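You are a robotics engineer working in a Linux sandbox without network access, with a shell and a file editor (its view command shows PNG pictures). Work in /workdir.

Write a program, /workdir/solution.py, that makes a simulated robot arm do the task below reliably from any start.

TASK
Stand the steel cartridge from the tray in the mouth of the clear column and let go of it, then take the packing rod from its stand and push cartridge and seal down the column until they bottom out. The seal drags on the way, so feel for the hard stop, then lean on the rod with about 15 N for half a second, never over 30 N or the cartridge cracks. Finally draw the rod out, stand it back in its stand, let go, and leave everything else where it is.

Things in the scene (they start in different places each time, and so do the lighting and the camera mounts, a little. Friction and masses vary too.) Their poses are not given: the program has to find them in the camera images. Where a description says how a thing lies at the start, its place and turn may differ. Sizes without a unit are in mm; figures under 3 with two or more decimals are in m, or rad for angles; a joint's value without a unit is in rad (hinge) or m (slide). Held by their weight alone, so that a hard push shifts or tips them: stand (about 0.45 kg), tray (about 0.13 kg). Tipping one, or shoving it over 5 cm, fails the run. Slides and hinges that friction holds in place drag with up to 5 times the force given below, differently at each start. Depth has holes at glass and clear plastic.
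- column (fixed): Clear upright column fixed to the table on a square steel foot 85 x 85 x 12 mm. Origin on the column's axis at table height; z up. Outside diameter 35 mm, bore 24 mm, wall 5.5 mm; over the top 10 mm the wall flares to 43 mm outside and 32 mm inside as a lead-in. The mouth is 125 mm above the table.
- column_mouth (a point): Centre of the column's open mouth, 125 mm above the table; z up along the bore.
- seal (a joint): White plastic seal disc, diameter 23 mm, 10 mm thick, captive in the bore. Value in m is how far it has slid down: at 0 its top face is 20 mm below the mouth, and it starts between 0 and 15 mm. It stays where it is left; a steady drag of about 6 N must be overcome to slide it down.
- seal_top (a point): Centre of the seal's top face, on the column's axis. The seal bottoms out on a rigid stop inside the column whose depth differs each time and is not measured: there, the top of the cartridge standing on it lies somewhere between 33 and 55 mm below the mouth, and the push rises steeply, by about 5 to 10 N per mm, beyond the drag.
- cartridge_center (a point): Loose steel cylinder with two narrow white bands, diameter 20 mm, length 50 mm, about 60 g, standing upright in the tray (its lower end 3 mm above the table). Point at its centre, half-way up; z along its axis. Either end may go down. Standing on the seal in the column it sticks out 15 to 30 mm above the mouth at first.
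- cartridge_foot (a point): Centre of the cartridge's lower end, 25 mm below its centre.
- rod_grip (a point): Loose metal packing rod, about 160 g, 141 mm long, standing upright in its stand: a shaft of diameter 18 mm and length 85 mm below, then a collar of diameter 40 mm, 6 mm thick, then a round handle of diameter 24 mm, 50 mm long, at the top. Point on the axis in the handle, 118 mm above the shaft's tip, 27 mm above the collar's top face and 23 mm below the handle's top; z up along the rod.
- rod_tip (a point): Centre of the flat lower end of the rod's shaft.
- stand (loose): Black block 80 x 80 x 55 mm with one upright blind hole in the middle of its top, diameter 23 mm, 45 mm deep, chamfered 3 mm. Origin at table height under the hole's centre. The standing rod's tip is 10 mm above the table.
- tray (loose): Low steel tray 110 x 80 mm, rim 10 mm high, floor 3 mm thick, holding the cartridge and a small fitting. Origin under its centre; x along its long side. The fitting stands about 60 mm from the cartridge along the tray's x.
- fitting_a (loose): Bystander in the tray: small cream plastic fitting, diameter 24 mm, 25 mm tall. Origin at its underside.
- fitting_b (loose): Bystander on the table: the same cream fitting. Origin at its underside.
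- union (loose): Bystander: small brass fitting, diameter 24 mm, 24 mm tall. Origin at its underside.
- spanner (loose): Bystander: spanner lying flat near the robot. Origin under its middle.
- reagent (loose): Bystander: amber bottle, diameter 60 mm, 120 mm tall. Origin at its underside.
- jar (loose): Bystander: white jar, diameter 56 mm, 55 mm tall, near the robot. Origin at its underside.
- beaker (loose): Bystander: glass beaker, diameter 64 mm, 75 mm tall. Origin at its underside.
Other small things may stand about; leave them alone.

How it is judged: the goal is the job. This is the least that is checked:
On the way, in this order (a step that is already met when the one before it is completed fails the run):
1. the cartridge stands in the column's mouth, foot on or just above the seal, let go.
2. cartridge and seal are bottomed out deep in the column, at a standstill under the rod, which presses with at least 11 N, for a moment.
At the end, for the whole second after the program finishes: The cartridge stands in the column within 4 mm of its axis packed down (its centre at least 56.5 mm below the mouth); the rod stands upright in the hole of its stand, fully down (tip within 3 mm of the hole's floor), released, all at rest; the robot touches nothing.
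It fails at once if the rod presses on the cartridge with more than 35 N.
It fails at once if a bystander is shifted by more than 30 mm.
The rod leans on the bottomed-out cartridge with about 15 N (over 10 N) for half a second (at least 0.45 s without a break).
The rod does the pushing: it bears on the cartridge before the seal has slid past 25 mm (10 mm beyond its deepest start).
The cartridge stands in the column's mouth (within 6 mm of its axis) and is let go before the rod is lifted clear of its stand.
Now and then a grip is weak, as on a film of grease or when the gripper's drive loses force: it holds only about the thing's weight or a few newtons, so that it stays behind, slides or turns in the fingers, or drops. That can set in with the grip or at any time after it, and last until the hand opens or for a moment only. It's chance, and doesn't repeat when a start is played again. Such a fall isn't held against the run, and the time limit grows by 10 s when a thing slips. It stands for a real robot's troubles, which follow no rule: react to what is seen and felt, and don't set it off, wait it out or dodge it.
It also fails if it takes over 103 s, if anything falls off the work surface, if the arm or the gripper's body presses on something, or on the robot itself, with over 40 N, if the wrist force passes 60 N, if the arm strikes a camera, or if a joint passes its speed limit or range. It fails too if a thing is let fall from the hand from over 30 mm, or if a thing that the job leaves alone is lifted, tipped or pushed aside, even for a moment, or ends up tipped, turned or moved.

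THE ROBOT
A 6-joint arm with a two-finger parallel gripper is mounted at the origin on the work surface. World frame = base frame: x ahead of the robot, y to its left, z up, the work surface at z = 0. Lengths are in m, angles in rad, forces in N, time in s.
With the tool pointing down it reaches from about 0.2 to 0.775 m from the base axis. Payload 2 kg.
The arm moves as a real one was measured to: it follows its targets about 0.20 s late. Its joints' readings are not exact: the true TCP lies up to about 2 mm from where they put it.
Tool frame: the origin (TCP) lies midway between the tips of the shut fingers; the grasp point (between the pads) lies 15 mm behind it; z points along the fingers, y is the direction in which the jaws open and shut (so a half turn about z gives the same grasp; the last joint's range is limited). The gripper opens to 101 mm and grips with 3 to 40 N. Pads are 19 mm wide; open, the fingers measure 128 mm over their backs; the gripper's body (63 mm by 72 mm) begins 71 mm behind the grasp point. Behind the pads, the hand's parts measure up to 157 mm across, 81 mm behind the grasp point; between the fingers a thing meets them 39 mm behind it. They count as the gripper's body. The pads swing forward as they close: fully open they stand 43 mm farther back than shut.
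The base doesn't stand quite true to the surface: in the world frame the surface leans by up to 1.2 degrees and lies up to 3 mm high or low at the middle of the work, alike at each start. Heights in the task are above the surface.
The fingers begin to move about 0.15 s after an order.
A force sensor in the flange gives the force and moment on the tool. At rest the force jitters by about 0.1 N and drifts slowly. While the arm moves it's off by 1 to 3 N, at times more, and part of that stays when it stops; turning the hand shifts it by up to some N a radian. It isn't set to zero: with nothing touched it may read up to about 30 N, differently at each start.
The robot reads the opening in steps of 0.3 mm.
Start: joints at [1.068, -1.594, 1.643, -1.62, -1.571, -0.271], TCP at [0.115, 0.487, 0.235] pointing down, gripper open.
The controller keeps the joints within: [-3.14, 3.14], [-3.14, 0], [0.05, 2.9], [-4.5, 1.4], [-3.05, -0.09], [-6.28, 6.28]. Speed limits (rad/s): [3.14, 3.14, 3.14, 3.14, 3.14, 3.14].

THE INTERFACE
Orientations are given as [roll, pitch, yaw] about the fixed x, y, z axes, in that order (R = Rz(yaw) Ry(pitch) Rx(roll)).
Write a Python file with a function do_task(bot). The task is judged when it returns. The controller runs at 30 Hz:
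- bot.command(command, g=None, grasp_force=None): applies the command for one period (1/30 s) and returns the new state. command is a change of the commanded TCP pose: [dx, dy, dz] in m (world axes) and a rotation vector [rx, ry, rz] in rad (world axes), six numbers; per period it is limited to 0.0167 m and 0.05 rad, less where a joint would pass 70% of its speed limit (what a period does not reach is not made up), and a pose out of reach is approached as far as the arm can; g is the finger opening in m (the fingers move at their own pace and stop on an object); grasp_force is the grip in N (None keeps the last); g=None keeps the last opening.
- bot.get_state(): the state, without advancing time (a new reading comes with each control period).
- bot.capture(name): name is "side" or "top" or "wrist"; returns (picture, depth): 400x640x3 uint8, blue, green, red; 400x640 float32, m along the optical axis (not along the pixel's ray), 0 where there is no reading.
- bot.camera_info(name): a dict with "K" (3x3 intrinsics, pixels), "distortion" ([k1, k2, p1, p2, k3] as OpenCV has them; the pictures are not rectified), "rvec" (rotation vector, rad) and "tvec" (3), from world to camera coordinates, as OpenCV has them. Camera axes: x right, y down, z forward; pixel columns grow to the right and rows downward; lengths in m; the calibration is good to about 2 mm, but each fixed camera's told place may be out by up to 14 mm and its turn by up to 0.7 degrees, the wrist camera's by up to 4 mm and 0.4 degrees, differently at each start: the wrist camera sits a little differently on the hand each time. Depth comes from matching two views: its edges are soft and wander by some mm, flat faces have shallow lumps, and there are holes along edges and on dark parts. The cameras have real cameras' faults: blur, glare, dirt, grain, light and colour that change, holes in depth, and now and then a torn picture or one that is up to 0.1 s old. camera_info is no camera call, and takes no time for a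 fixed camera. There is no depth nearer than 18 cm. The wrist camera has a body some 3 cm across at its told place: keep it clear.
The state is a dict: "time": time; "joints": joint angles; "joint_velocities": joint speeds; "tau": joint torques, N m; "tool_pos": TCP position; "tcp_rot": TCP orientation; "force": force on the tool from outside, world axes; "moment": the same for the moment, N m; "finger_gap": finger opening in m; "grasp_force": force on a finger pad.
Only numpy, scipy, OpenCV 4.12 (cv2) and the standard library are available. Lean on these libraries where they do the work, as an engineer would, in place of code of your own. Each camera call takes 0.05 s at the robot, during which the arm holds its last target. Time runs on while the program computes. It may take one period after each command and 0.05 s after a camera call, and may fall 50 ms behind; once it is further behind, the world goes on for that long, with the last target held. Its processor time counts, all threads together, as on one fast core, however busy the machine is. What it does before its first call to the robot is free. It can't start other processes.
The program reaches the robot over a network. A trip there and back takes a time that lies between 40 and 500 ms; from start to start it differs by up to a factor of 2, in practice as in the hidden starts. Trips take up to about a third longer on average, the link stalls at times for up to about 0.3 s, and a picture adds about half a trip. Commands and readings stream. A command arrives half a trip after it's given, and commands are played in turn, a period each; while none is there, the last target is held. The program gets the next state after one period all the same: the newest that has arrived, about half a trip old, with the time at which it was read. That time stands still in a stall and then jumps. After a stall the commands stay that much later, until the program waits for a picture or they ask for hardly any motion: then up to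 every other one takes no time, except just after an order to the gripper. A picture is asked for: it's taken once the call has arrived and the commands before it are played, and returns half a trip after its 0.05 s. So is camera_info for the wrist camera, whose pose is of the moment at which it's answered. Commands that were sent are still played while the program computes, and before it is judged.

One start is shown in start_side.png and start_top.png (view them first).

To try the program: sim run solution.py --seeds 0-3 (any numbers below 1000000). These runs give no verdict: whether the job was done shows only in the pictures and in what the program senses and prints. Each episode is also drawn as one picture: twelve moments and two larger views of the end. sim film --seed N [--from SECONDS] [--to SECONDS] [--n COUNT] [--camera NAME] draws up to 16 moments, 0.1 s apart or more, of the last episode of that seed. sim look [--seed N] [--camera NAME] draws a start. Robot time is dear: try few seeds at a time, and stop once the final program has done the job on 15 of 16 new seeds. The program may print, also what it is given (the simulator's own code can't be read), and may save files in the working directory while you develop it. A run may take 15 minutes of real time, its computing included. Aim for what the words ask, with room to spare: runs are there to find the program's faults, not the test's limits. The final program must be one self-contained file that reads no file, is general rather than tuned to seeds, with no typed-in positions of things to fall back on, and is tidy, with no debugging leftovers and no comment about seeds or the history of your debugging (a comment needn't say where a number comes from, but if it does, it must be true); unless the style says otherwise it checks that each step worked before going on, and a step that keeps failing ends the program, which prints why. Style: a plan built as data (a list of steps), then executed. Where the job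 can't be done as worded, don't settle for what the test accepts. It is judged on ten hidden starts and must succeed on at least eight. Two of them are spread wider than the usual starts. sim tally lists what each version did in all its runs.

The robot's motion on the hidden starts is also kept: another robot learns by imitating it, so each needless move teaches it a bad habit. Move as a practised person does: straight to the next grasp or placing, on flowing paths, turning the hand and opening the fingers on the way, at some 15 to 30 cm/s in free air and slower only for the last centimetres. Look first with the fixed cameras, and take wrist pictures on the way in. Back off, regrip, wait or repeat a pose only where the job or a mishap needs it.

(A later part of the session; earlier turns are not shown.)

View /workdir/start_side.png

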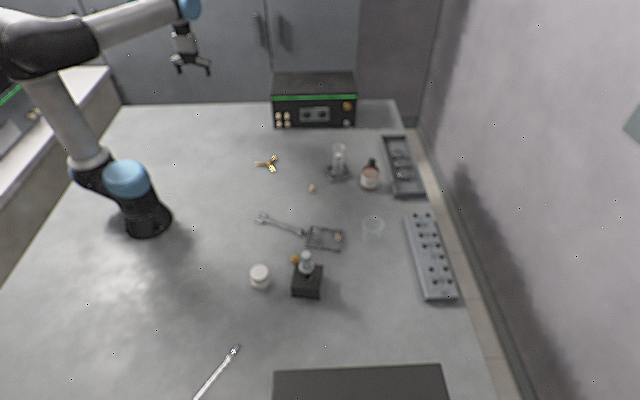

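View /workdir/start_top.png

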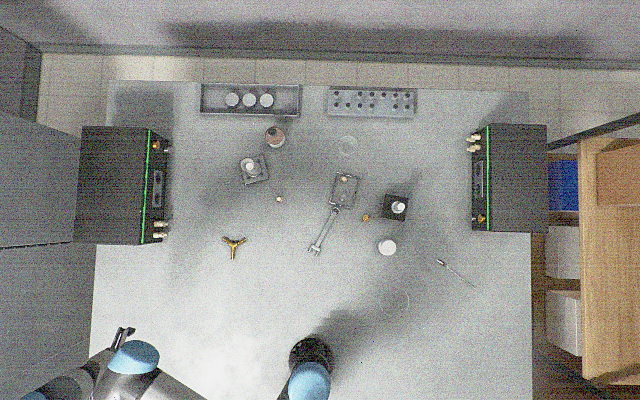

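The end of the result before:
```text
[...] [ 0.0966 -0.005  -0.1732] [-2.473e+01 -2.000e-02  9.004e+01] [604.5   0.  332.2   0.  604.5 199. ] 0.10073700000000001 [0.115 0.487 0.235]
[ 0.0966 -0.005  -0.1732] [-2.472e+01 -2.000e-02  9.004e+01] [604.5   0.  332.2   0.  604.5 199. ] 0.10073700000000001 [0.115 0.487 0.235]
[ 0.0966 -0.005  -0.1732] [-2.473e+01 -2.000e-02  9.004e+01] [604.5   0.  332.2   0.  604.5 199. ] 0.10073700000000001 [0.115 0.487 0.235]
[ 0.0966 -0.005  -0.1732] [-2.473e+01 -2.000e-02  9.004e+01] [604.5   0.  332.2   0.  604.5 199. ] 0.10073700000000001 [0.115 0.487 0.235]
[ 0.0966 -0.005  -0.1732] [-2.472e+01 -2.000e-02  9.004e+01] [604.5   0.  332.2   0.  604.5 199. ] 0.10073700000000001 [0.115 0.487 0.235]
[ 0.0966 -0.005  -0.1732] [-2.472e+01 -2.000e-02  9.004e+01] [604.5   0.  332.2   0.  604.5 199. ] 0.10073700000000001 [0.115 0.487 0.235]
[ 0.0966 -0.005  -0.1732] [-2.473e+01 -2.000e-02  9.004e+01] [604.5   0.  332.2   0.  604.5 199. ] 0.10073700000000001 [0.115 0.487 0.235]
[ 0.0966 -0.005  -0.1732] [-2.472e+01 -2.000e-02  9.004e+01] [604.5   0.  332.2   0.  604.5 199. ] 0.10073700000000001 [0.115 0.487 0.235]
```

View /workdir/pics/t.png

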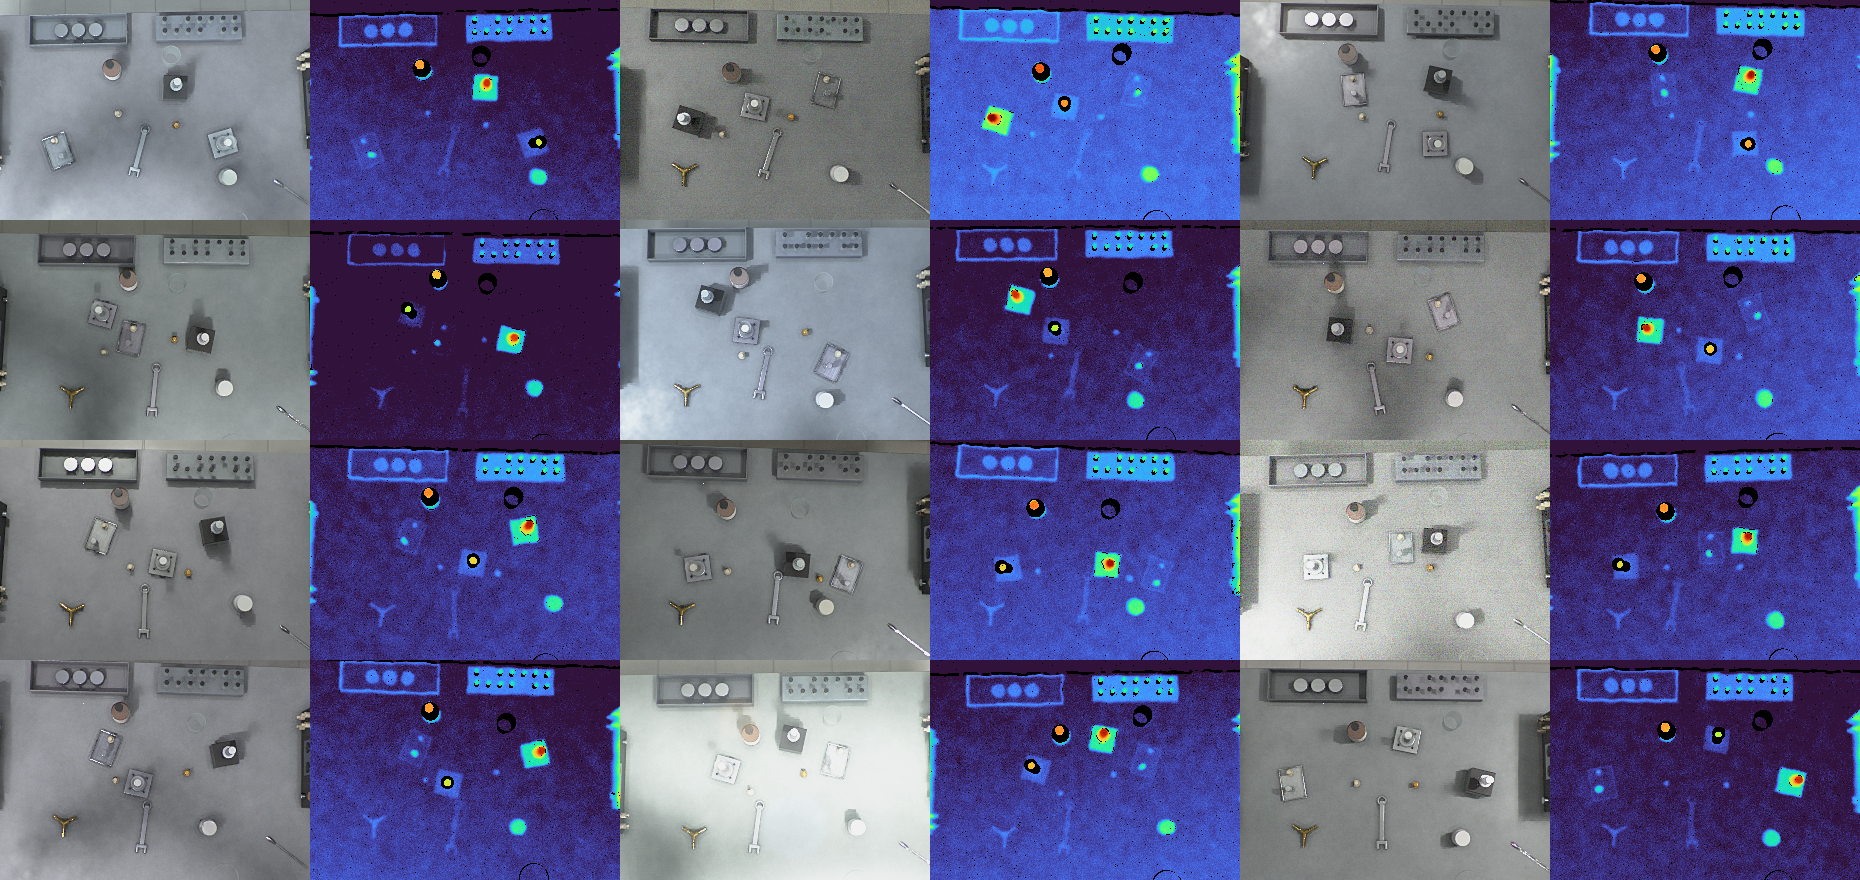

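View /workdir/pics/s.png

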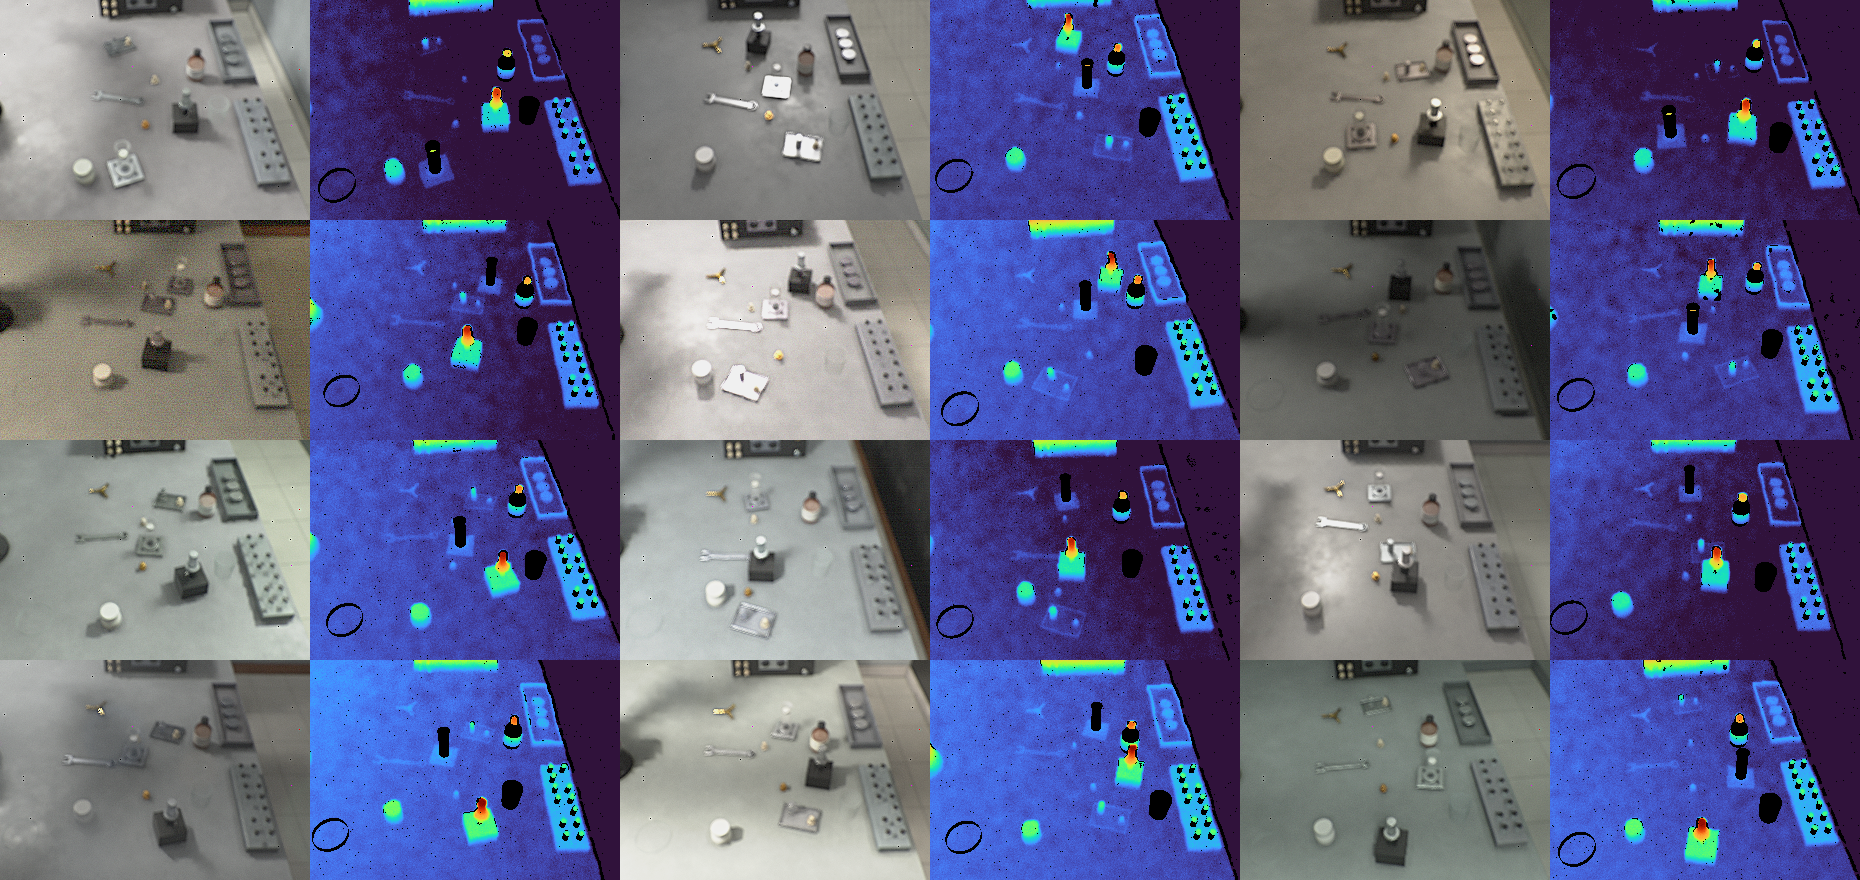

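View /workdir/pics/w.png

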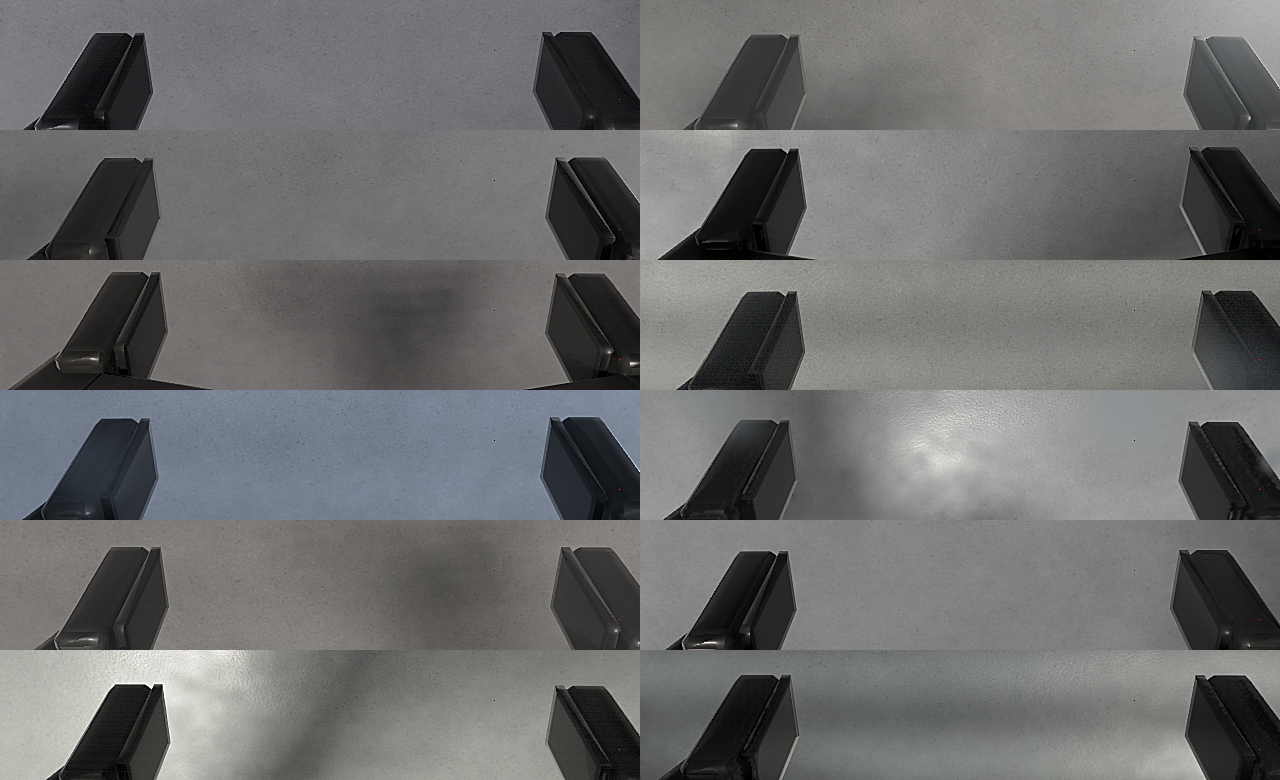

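```bash
cd /workdir; cat > dev/base.py <<'E'
import numpy as np, cv2, pickle, time
from scipy.spatial.transform import Rotation as Rot, Slerp
from scipy.ndimage import convolve1d
DT=1/30
def cloud(d,i):
    v,u=np.mgrid[:400,:640]
    n=cv2.undistortPoints(np.stack([u,v],-1).reshape(-1,1,2).astype(np.float32),i['K'],i['distortion']).reshape(400,640,2)
    P=np.dstack([n*d[...,None],d]); R=cv2.Rodrigues(i['rvec'])[0]
    return (P-i['tvec'])@R, np.dstack([n,np.ones((400,640))])@R, -R.T@i['tvec']
def plane(P):
    A=np.c_[P[:,:2],np.ones(len(P))]; c=np.array([0,0,np.median(P[:,2])])
    for tol in (.025,.012,.006,.004):
        k=abs(P[:,2]-A@c)<tol; c=np.linalg.lstsq(A[k],P[k,2],rcond=None)[0]
    return c
G=.003;X0,Y0=.1,-.66;NX,NY=240,440
def dens(xy,r0,r1):
    H=np.histogram2d(xy[:,0],xy[:,1],(NX,NY),((X0,X0+NX*G),(Y0,Y0+NY*G)))[0].astype(np.float32)
    n=int(r1/G)+1; r=np.hypot(*np.mgrid[-n:n+1,-n:n+1])*G
    return cv2.filter2D(H,-1,((r>=r0)&(r<=r1)).astype(np.float32))
def coarse(d,i):
    P,ray,o=cloud(d,i); ok=d>0
    r=np.hypot(P[...,0],P[...,1]); w=ok&(P[...,0]>.2)&(r<.75)&(abs(P[...,1])<.45)
    c=plane(P[w][::5]); Q=P[ok]; h=Q[:,2]-Q[:,:2]@c[:2]-c[2]
    band=lambda a,b:Q[(h>a)&(h<b)]
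    def frac(a,b,r0,r1): return dens(band(a,b),r0,r1)/(dens(Q,r0,r1)+1)
    holes=ray[~ok]; holes=o+holes*((.115+c@[.5,0,1]-o[2])/holes[:,2:])
    S={'rod':np.minimum(dens(band(.125,.17),0,.014)/40,1.5)*frac(.04,.07,.026,.038),
       'col':np.minimum(dens(holes,0,.023)/100,1)*frac(.007,.02,.024,.042),
       'cart':np.minimum(dens(band(.036,.065),0,.011)/15,1.5)*frac(-.01,.016,.02,.036)**2}
    out={}
    for k,s in S.items():
        s=cv2.GaussianBlur(s,(0,0),1); j=np.unravel_index(s.argmax(),s.shape); b=s[j]
        cv2.circle(s,(int(j[1]),int(j[0])),15,0,-1)
        out[k]=(np.array([X0+(j[0]+.5)*G,Y0+(j[1]+.5)*G]),b,s.max())
    return out,c
def down(yaw): return Rot.from_euler('xyz',[np.pi,0,yaw])
class Arm:
    def __init__(s,bot):
        s.bot=bot; s.s=bot.get_state(); s.p=s.s['tool_pos'].copy(); s.R=Rot.from_euler('xyz',s.s['tcp_rot']); s.log=[]
    def step(s,p=None,R=None,**k):
        p=s.p if p is None else p; R=s.R if R is None else R
        s.s=s.bot.command(np.r_[p-s.p,(R*s.R.inv()).as_rotvec()],**k); s.p=np.array(p); s.R=R; s.log.append((s.p,s.s))
    def move(s,*legs,**k):
        P=[s.p];R=[s.R];T=[0]
        for p,r,v in legs:
            T.append(T[-1]+max(np.linalg.norm(p-P[-1])/v,(r*R[-1].inv()).magnitude()/1.2,DT));P.append(np.array(p));R.append(r)
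        t=np.clip(np.arange(-6,T[-1]/DT+7)*DT,0,T[-1]); w=np.hanning(15)[1:-1];w/=w.sum()
        p=convolve1d(np.array([np.interp(t,T,a) for a in np.array(P).T]).T,w,axis=0,mode='nearest')
        r=Slerp(T,Rot.concatenate(R))(np.clip(convolve1d(t,w,mode='nearest'),0,T[-1]))
        for a,b in zip(p,r): s.step(a,b,**k)
    def wait(s,t,**k):
        for _ in range(int(t/DT)): s.step(**k)
if __name__=='__main__':
    for k in range(13):
        o=pickle.load(open('data/g%d.pkl'%k,'rb'));p,d,i=o['top'][0];t=time.time();r,c=coarse(d,i)
        print(k,{a:(b[0].round(3).tolist(),round(float(b[1]),2),round(float(b[2]),2)) for a,b in r.items()},c.round(3),round(time.time()-t,2))
E
python3 dev/base.py
cat dev/base.py | sed '/^if __name__/,$d' > dev/ex.py; cat >> dev/ex.py <<'E'
def do_task(bot):
    a=Arm(bot); out={'shots':[]}
    def shot(tag):
        p,d=bot.capture('wrist'); s=bot.get_state(); i=bot.camera_info('wrist'); out['shots'].append((tag,p,d,i,s))
    shot('start')
    p,d=bot.capture('top'); r,c=coarse(d,bot.camera_info('top')); out['r']=r
    for k,z in (('cart',.12),('col',.2),('rod',.21)):
        xy=r[k][0]; yaw=np.arctan2(xy[1],xy[0])
        a.move((np.r_[a.p[:2],.22],a.R,.25),(np.r_[xy,.22],down(yaw),.28),(np.r_[xy,z],down(yaw),.2),g=.05 if k!='col' else .02)
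        shot(k); a.wait(.5); shot(k)
        if k=='col':
            a.move((np.r_[xy,.23],down(yaw+1.5),.2)); a.wait(.5); shot(k)
    out['log']=a.log
    f='/workdir/data/e_%d.pkl'%(time.time_ns()%10**9); print(f); pickle.dump(out,open(f,'wb'))
E
sim run dev/ex.py --seeds 0-2 --film| tee log.txt; python3 dev/ren.py
```

```text
0 {'rod': ([0.548, -0.098], 1.05, 0.2), 'col': ([0.501, 0.07], 0.92, 0.07), 'cart': ([0.612, 0.169], 1.3, 0.61)} [-0.018 -0.001  0.01 ] 0.16
1 {'rod': ([0.656, -0.07], 1.02, 0.18), 'col': ([0.468, -0.233], 0.92, 0.12), 'cart': ([0.44, 0.308], 1.39, 0.62)} [-0.018  0.007  0.004] 0.15
2 {'rod': ([0.56, 0.262], 1.08, 0.19), 'col': ([0.612, 0.043], 0.91, 0.1), 'cart': ([0.662, -0.2], 1.35, 0.67)} [-0.01  -0.001  0.015] 0.14
3 {'rod': ([0.678, -0.146], 1.03, 0.19), 'col': ([0.462, -0.143], 0.88, 0.1), 'cart': ([0.624, 0.13], 1.4, 0.66)} [-0.017 -0.011  0.011] 0.14
4 {'rod': ([0.558, -0.157], 1.11, 0.17), 'col': ([0.648, 0.182], 0.89, 0.12), 'cart': ([0.546, 0.089], 1.24, 0.66)} [-0.019 -0.003 -0.004] 0.15
5 {'rod': ([0.684, 0.19], 1.1, 0.18), 'col': ([0.582, 0.074], 0.92, 0.07), 'cart': ([0.458, -0.196], 1.39, 0.58)} [-0.016 -0.003  0.001] 0.17
6 {'rod': ([0.588, 0.151], 1.0, 0.19), 'col': ([0.528, -0.046], 0.82, 0.07), 'cart': ([0.642, -0.206], 1.36, 0.74)} [-0.013 -0.012  0.005] 0.15
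7 {'rod': ([0.66, -0.194], 1.08, 0.17), 'col': ([0.548, -0.028], 0.9, 0.08), 'cart': ([0.612, 0.2], 1.32, 0.59)} [-0.006 -0.005  0.   ] 0.17
8 {'rod': ([0.542, -0.113], 1.04, 0.19), 'col': ([0.522, 0.221], 0.93, 0.1), 'cart': ([0.486, -0.278], 1.31, 0.64)} [-0.015 -0.005  0.01 ] 0.17
9 {'rod': ([0.632, -0.148], 0.96, 0.18), 'col': ([0.56, 0.256], 0.93, 0.12), 'cart': ([0.594, -0.028], 1.39, 0.7)} [-0.013 -0.005  0.004] 0.17
10 {'rod': ([0.624, -0.262], 1.09, 0.18), 'col': ([0.522, 0.028], 0.86, 0.09), 'cart': ([0.614, 0.142], 1.37, 0.6)} [-0.017  0.005  0.005] 0.17
11 {'rod': ([0.686, -0.064], 1.19, 0.19), 'col': ([0.584, 0.166], 0.91, 0.11), 'cart': ([0.588, -0.196], 1.34, 0.67)} [-0.023 -0.005  0.011] 0.17
12 {'rod': ([0.552, -0.305], 1.09, 0.19), 'col': ([0.698, -0.058], 0.92, 0.1), 'cart': ([0.524, 0.332], 1.43, 0.56)} [-0.009  0.003 -0.002] 0.16
seed 0: ran (15.65 s, 0.11 s of it while the program computed)
  peaks (forces smoothed over 0.04 s; joint_speed as a share of its limit): {'wrist_N': 1.23, 'joint_speed': 0.38}
  printed:
    /workdir/data/e_895093809.pkl
seed 1: ran (14.49 s, 0.22 s of it while the program computed)
  peaks (forces smoothed over 0.04 s; joint_speed as a share of its limit): {'wrist_N': 1.28, 'joint_speed': 0.51}
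  printed:
    /workdir/data/e_53199867.pkl
seed 2: ran (15.22 s, 0.12 s of it while the program computed)
  peaks (forces smoothed over 0.04 s; joint_speed as a share of its limit): {'wrist_N': 1.26, 'joint_speed': 0.51}
  printed:
    /workdir/data/e_946340120.pkl
seed 0 drawn, picture: /workdir/pics/film_16_0.png
seed 1 drawn, picture: /workdir/pics/film_16_1.png
seed 2 drawn, picture: /workdir/pics/film_16_2.png
3 run
```

```bash
cd /workdir; cat > dev/v3.py <<'E'
from v import *
for k in range(3):
    o=pickle.load(open('data/e%d.pkl'%k,'rb'));A=[]
    for j in (2,4,5,7):
        t,p,d,i,s=o['shots'][j]; A.append(np.hstack([p,hmap(p,d,i)]))
    cv2.imwrite('pics/e%d.png'%k,np.vstack(A))
    for t,p,d,i,s in o['shots']: 
        R=cv2.Rodrigues(i['rvec'])[0];Rt=Ro.from_euler('xyz',s['tcp_rot']).as_matrix()
        print(t,s['time'],s['tool_pos'].round(4),s['finger_gap'],s['force'].round(1),np.round(Rt.T@(-R.T@i['tvec']-s['tool_pos']),4))
    if k==0:
        for c,s in o['log'][:150:2]: print(s['time'],c.round(4),((s['tool_pos']-c)*1e3).round(1),s['force'].round(1),round(s['finger_gap'],4))
E
python3 dev/v3.py
```

View /workdir/pics/e0.png

View /workdir/pics/e1.png

View /workdir/pics/film_16_0.png

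```text
start 0.2083 [0.1149 0.4866 0.235 ] 0.10073700000000001 [  9.7  18.4 -30.7] [ 0.0966 -0.005  -0.1732]
cart 4.1667 [0.6085 0.1665 0.1228] 0.049959 [ 12.8  15.7 -31.2] [ 0.0966 -0.005  -0.171 ]
cart 5.1167 [0.6085 0.1665 0.12  ] 0.049959 [ 13.   15.4 -31.3] [ 0.0966 -0.005  -0.1732]
col 7.0333 [0.5016 0.0714 0.2018] 0.019929000000000002 [ 13.3  14.1 -31.7] [ 0.0956 -0.0044 -0.1718]
col 7.9917 [0.5005 0.0705 0.2   ] 0.019929000000000002 [ 13.6  15.2 -31.2] [ 0.0966 -0.005  -0.1732]
col 10.6667 [0.5005 0.0705 0.23  ] 0.019929000000000002 [  8.5  18.7 -31.1] [ 0.0966 -0.005  -0.1732]
rod 13.1833 [ 0.5482 -0.0997  0.2109] 0.049959 [ 12.9  14.  -30.7] [ 0.0969 -0.0039 -0.1726]
rod 14.1167 [ 0.5485 -0.1005  0.21  ] 0.049959 [ 12.5  13.1 -30.7] [ 0.0966 -0.005  -0.1732]
0.7917 [0.1149 0.4866 0.235 ] [0. 0. 0.] [  9.9  18.5 -30.8] 0.1007
0.8583 [0.1149 0.4866 0.2347] [-0.   0.   0.3] [  9.7  18.  -30.6] 0.1007
0.925 [0.1153 0.4863 0.2329] [-0.5  0.3  2.1] [  9.8  18.4 -30.9] 0.1007
1.0 [0.1177 0.4848 0.2295] [-2.9  1.9  5.5] [  9.8  18.3 -30.9] 0.1007
1.0667 [0.1238 0.4808 0.2253] [-9.   5.8  9.7] [  9.8  18.5 -30.6] 0.1007
1.1333 [0.1342 0.4741 0.2219] [-19.3  12.6  12.9] [  9.9  18.6 -30.8] 0.0972
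1.2 [0.148  0.4651 0.2203] [-32.9  21.4  13.7] [ 10.   19.1 -30.8] 0.0917
1.2583 [0.1634 0.4551 0.22  ] [-47.3  30.8  12.5] [  9.4  18.6 -30.1] 0.0857
1.3333 [0.1791 0.445  0.22  ] [-59.6  38.8   9.5] [  7.8  19.3 -30.7] 0.0764
1.3917 [0.1947 0.4348 0.22  ] [-70.2  45.6   6.8] [  8.4  20.2 -32.1] 0.068
1.4667 [0.2104 0.4247 0.22  ] [-75.7  49.3   3.9] [  8.8  19.2 -31.3] 0.056
1.525 [0.2261 0.4145 0.22  ] [-81.   53.    2.3] [  8.5  19.2 -30.6] 0.0502
1.6 [0.2417 0.4043 0.22  ] [-81.5  53.5   1.2] [  9.7  20.2 -31.6] 0.05
1.6667 [0.2574 0.3942 0.22  ] [-82.5  54.4   0.6] [  9.8  19.  -31.3] 0.05
1.7333 [0.2731 0.384  0.22  ] [-83.1  54.9   0.4] [ 11.   19.2 -31.4] 0.05
1.8 [0.2887 0.3739 0.22  ] [-83.3  55.2   0.2] [  9.8  18.3 -31.4] 0.05
1.8667 [0.3044 0.3637 0.22  ] [-83.4  55.4   0.2] [ 10.5  19.  -31.4] 0.05
1.9333 [0.32   0.3536 0.22  ] [-83.6  55.5   0.1] [ 11.2  18.7 -30.4] 0.05
2.0 [0.3357 0.3434 0.22  ] [-83.6  55.5   0.1] [ 10.1  18.3 -31.3] 0.05
2.0667 [0.3514 0.3332 0.22  ] [-83.7  55.6   0.1] [ 10.5  17.4 -32.1] 0.05
2.1333 [0.367  0.3231 0.22  ] [-83.7  55.6   0. ] [ 10.8  18.7 -31. ] 0.05
2.1833 [0.3827 0.3129 0.22  ] [-87.7  58.2  -0. ] [ 10.2  18.4 -31. ] 0.05
2.2667 [0.3983 0.3028 0.22  ] [-83.8  55.7   0. ] [ 10.3  18.3 -30.3] 0.05
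2.3333 [0.414  0.2926 0.22  ] [-83.8  55.7   0.1] [ 11.7  19.2 -31.5] 0.05
2.4 [0.4297 0.2825 0.22  ] [-83.9  55.7   0.1] [ 11.4  18.1 -31.9] 0.05
2.4583 [0.4453 0.2723 0.22  ] [-85.8  57.    0.1] [ 11.5  17.9 -31.7] 0.05
2.525 [0.461  0.2622 0.22  ] [-85.9  57.    0.1] [ 10.7  17.4 -30.6] 0.05
2.6 [0.4767 0.252  0.22  ] [-83.9  55.7   0.1] [ 11.3  16.8 -31.6] 0.05
2.6667 [0.4923 0.2418 0.22  ] [-83.9  55.7   0.2] [ 11.6  17.9 -31.4] 0.05
2.7333 [0.508  0.2317 0.22  ] [-84.   55.7   0.2] [ 12.5  17.6 -32.4] 0.05
2.8 [0.5236 0.2215 0.22  ] [-84.   55.7   0.2] [ 12.8  16.6 -32.2] 0.05
2.8667 [0.5393 0.2114 0.22  ] [-84.   55.7   0.3] [ 12.   16.1 -30.8] 0.05
2.9333 [0.555  0.2012 0.22  ] [-84.   55.7   0.3] [ 13.   17.8 -30.8] 0.05
3.0 [0.5705 0.1911 0.2199] [-83.9  55.6   0.4] [ 12.   15.1 -31. ] 0.05
3.0583 [0.585  0.1817 0.2189] [-84.7  56.1   1.4] [ 13.4  16.8 -30.6] 0.05
3.1333 [0.5967 0.1742 0.2155] [-78.7  52.3   4.8] [ 12.2  16.  -31.2] 0.05
3.1917 [0.6042 0.1693 0.2086] [-72.5  48.2  11.8] [ 12.4  15.6 -30.8] 0.05
3.2667 [0.6076 0.1671 0.1981] [-58.4  39.   22.2] [ 12.8  16.1 -30. ] 0.05
3.3333 [0.6085 0.1665 0.1855] [-44.1  29.7  34.4] [ 13.3  15.7 -31.2] 0.05
3.4 [0.6085 0.1665 0.1722] [-30.4  20.7  46. ] [ 12.3  15.4 -29.9] 0.05
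3.4667 [0.6085 0.1665 0.1589] [-19.2  13.2  55.4] [ 12.7  16.2 -30. ] 0.05
3.5333 [0.6085 0.1665 0.1459] [-11.    7.7  61.9] [ 14.   15.9 -31.4] 0.05
3.6 [0.6085 0.1665 0.1346] [-5.9  4.2 64.1] [ 12.7  14.8 -31.6] 0.05
3.6667 [0.6085 0.1665 0.1264] [-2.9  2.3 61.5] [ 12.7  15.6 -30.5] 0.05
3.7333 [0.6085 0.1665 0.1219] [-1.3  1.2 54. ] [ 13.3  15.8 -31.3] 0.05
3.8 [0.6085 0.1665 0.1202] [-0.4  0.6 43.2] [ 13.2  15.  -30.5] 0.05
3.8667 [0.6085 0.1665 0.12  ] [-0.1  0.3 31.4] [ 13.1  15.7 -31.8] 0.05
4.3917 [0.6085 0.1665 0.12  ] [-0.   0.   0.3] [ 13.1  15.4 -31.6] 0.05
4.45 [0.6085 0.1665 0.12  ] [-0.   0.   0.2] [ 13.1  15.6 -31.7] 0.05
4.5167 [0.6085 0.1665 0.12  ] [-0.   0.   0.1] [ 13.   15.4 -31.6] 0.05
4.5917 [0.6085 0.1665 0.12  ] [-0.   0.   0.1] [ 13.4  15.6 -31.5] 0.05
4.6583 [0.6085 0.1665 0.12  ] [-0.  0.  0.] [ 13.1  15.4 -31.2] 0.05
4.7167 [0.6085 0.1665 0.12  ] [ 0. -0.  0.] [ 13.1  15.6 -31.4] 0.05
4.7833 [0.6085 0.1665 0.12  ] [-0.  0.  0.] [ 13.   15.5 -31.6] 0.05
5.3083 [0.6085 0.1665 0.12  ] [0. 0. 0.] [ 13.   15.4 -31.5] 0.05
5.375 [0.6085 0.1665 0.1203] [-0.   0.  -0.4] [ 13.   15.6 -31.3] 0.05
5.4417 [0.6085 0.1665 0.1226] [-0.   0.  -2.6] [ 12.7  15.6 -31. ] 0.05
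5.5083 [0.6085 0.1665 0.1286] [-0.   0.  -8.6] [ 13.   15.4 -31.2] 0.05
5.575 [0.6085 0.1665 0.1392] [ -0.    0.  -19.2] [ 13.2  15.5 -31.8] 0.05
5.6417 [0.6085 0.1665 0.1537] [ -0.1   0.  -33.4] [ 12.9  15.5 -31.9] 0.044
5.7083 [0.6085 0.1665 0.17  ] [ -0.1  -0.  -48.6] [ 13.7  14.7 -31.9] 0.0355
5.7667 [0.6082 0.1662 0.1863] [  0.1   0.3 -62.2] [ 13.   15.6 -32.3] 0.0281
5.8417 [0.6064 0.1646 0.2008] [  2.    1.9 -69.7] [ 14.   15.3 -32.4] 0.0202
5.9083 [0.6013 0.1601 0.2114] [  7.2   6.4 -70.5] [ 13.1  15.1 -31.7] 0.0199
5.975 [0.5924 0.1522 0.2174] [ 16.3  14.3 -63.9] [ 13.2  15.5 -30.7] 0.0199
6.0417 [0.5803 0.1414 0.2197] [ 28.4  24.9 -51.9] [ 13.4  15.2 -30.8] 0.0199
6.1 [0.5666 0.1293 0.22  ] [ 41.4  36.3 -39.7] [ 13.6  17.  -30.6] 0.0199
6.175 [0.5527 0.1169 0.22  ] [ 52.6  46.2 -25.3] [ 13.4  16.  -29.5] 0.0199
6.2417 [0.5388 0.1045 0.22  ] [ 61.5  54.1 -15.5] [ 12.8  16.6 -30.8] 0.0199
6.3 [0.5254 0.0926 0.2194] [68.1 59.9 -8.8] [ 12.8  15.8 -30.2] 0.0199
6.375 [0.514  0.0825 0.2171] [68.  59.7 -1.6] [ 14.5  16.  -31. ] 0.0199
6.4417 [0.5061 0.0755 0.2126] [64.  55.9  5.3] [ 13.1  16.  -31.6] 0.0199
6.5083 [0.502  0.0718 0.2073] [55.4 48.  12.1] [ 11.7  15.1 -31.2] 0.0199
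6.5667 [0.5007 0.0706 0.2028] [45.3 39.  17. ] [ 12.2  14.4 -31.3] 0.0199
6.6417 [0.5005 0.0705 0.2006] [31.4 26.6 18.5] [ 13.   14.8 -30.3] 0.0199
start 0.15 [0.1149 0.4866 0.235 ] 0.10073700000000001 [  2.8 -17.8  -7.9] [ 0.0966 -0.005  -0.1732]
cart 3.1833 [0.4374 0.3105 0.1233] 0.049959 [  0.9 -17.7  -8.1] [ 0.0966 -0.005  -0.1712]
cart 3.9833 [0.4375 0.3105 0.12  ] 0.049959 [  0.9 -17.2  -7.7] [ 0.0966 -0.005  -0.1732]
col 7.1833 [ 0.4704 -0.2306  0.2021] 0.019929000000000002 [ -2.7 -16.2  -8.6] [ 0.0972 -0.0038 -0.1719]
col 7.9833 [ 0.4705 -0.2325  0.2   ] 0.019929000000000002 [ -2.4 -16.4  -7.4] [ 0.0966 -0.005  -0.1732]
col 10.475 [ 0.4705 -0.2325  0.23  ] 0.019929000000000002 [  2.6 -18.1  -8.2] [ 0.0966 -0.005  -0.1732]
rod 12.2667 [ 0.6574 -0.0724  0.2112] 0.049959 [ -1.2 -16.8  -8. ] [ 0.0977 -0.0056 -0.1725]
rod 13.0583 [ 0.6595 -0.0705  0.21  ] 0.049959 [ -2.  -17.1  -6.8] [ 0.0966 -0.005  -0.1732]
start 0.1417 [0.1148 0.4866 0.235 ] 0.10073700000000001 [ -0.7  -6.5 -26.5] [ 0.0966 -0.005  -0.1732]
cart 4.9 [ 0.6624 -0.1994  0.1237] 0.049959 [ -2.1  -7.6 -26.8] [ 0.0966 -0.005  -0.1708]
cart 5.7167 [ 0.6625 -0.1995  0.12  ] 0.049959 [ -2.4  -7.3 -26.1] [ 0.0966 -0.0051 -0.1732]
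col 7.8667 [0.6119 0.0418 0.2021] 0.019929000000000002 [ -2.2  -7.5 -26.5] [ 0.0964 -0.0062 -0.1719]
col 8.6667 [0.6115 0.0435 0.2   ] 0.019929000000000002 [ -1.7  -8.  -26. ] [ 0.0966 -0.005  -0.1732]
col 11.1833 [0.6115 0.0435 0.23  ] 0.019929000000000002 [ -0.   -7.3 -26.9] [ 0.0966 -0.005  -0.1732]
rod 12.9583 [0.5612 0.2626 0.2115] 0.049959 [ -0.5  -7.3 -26.5] [ 0.097  -0.0061 -0.1723]
rod 13.7667 [0.5605 0.2655 0.21  ] 0.049959 [ -1.5  -7.8 -26.6] [ 0.0966 -0.005  -0.1732]
```

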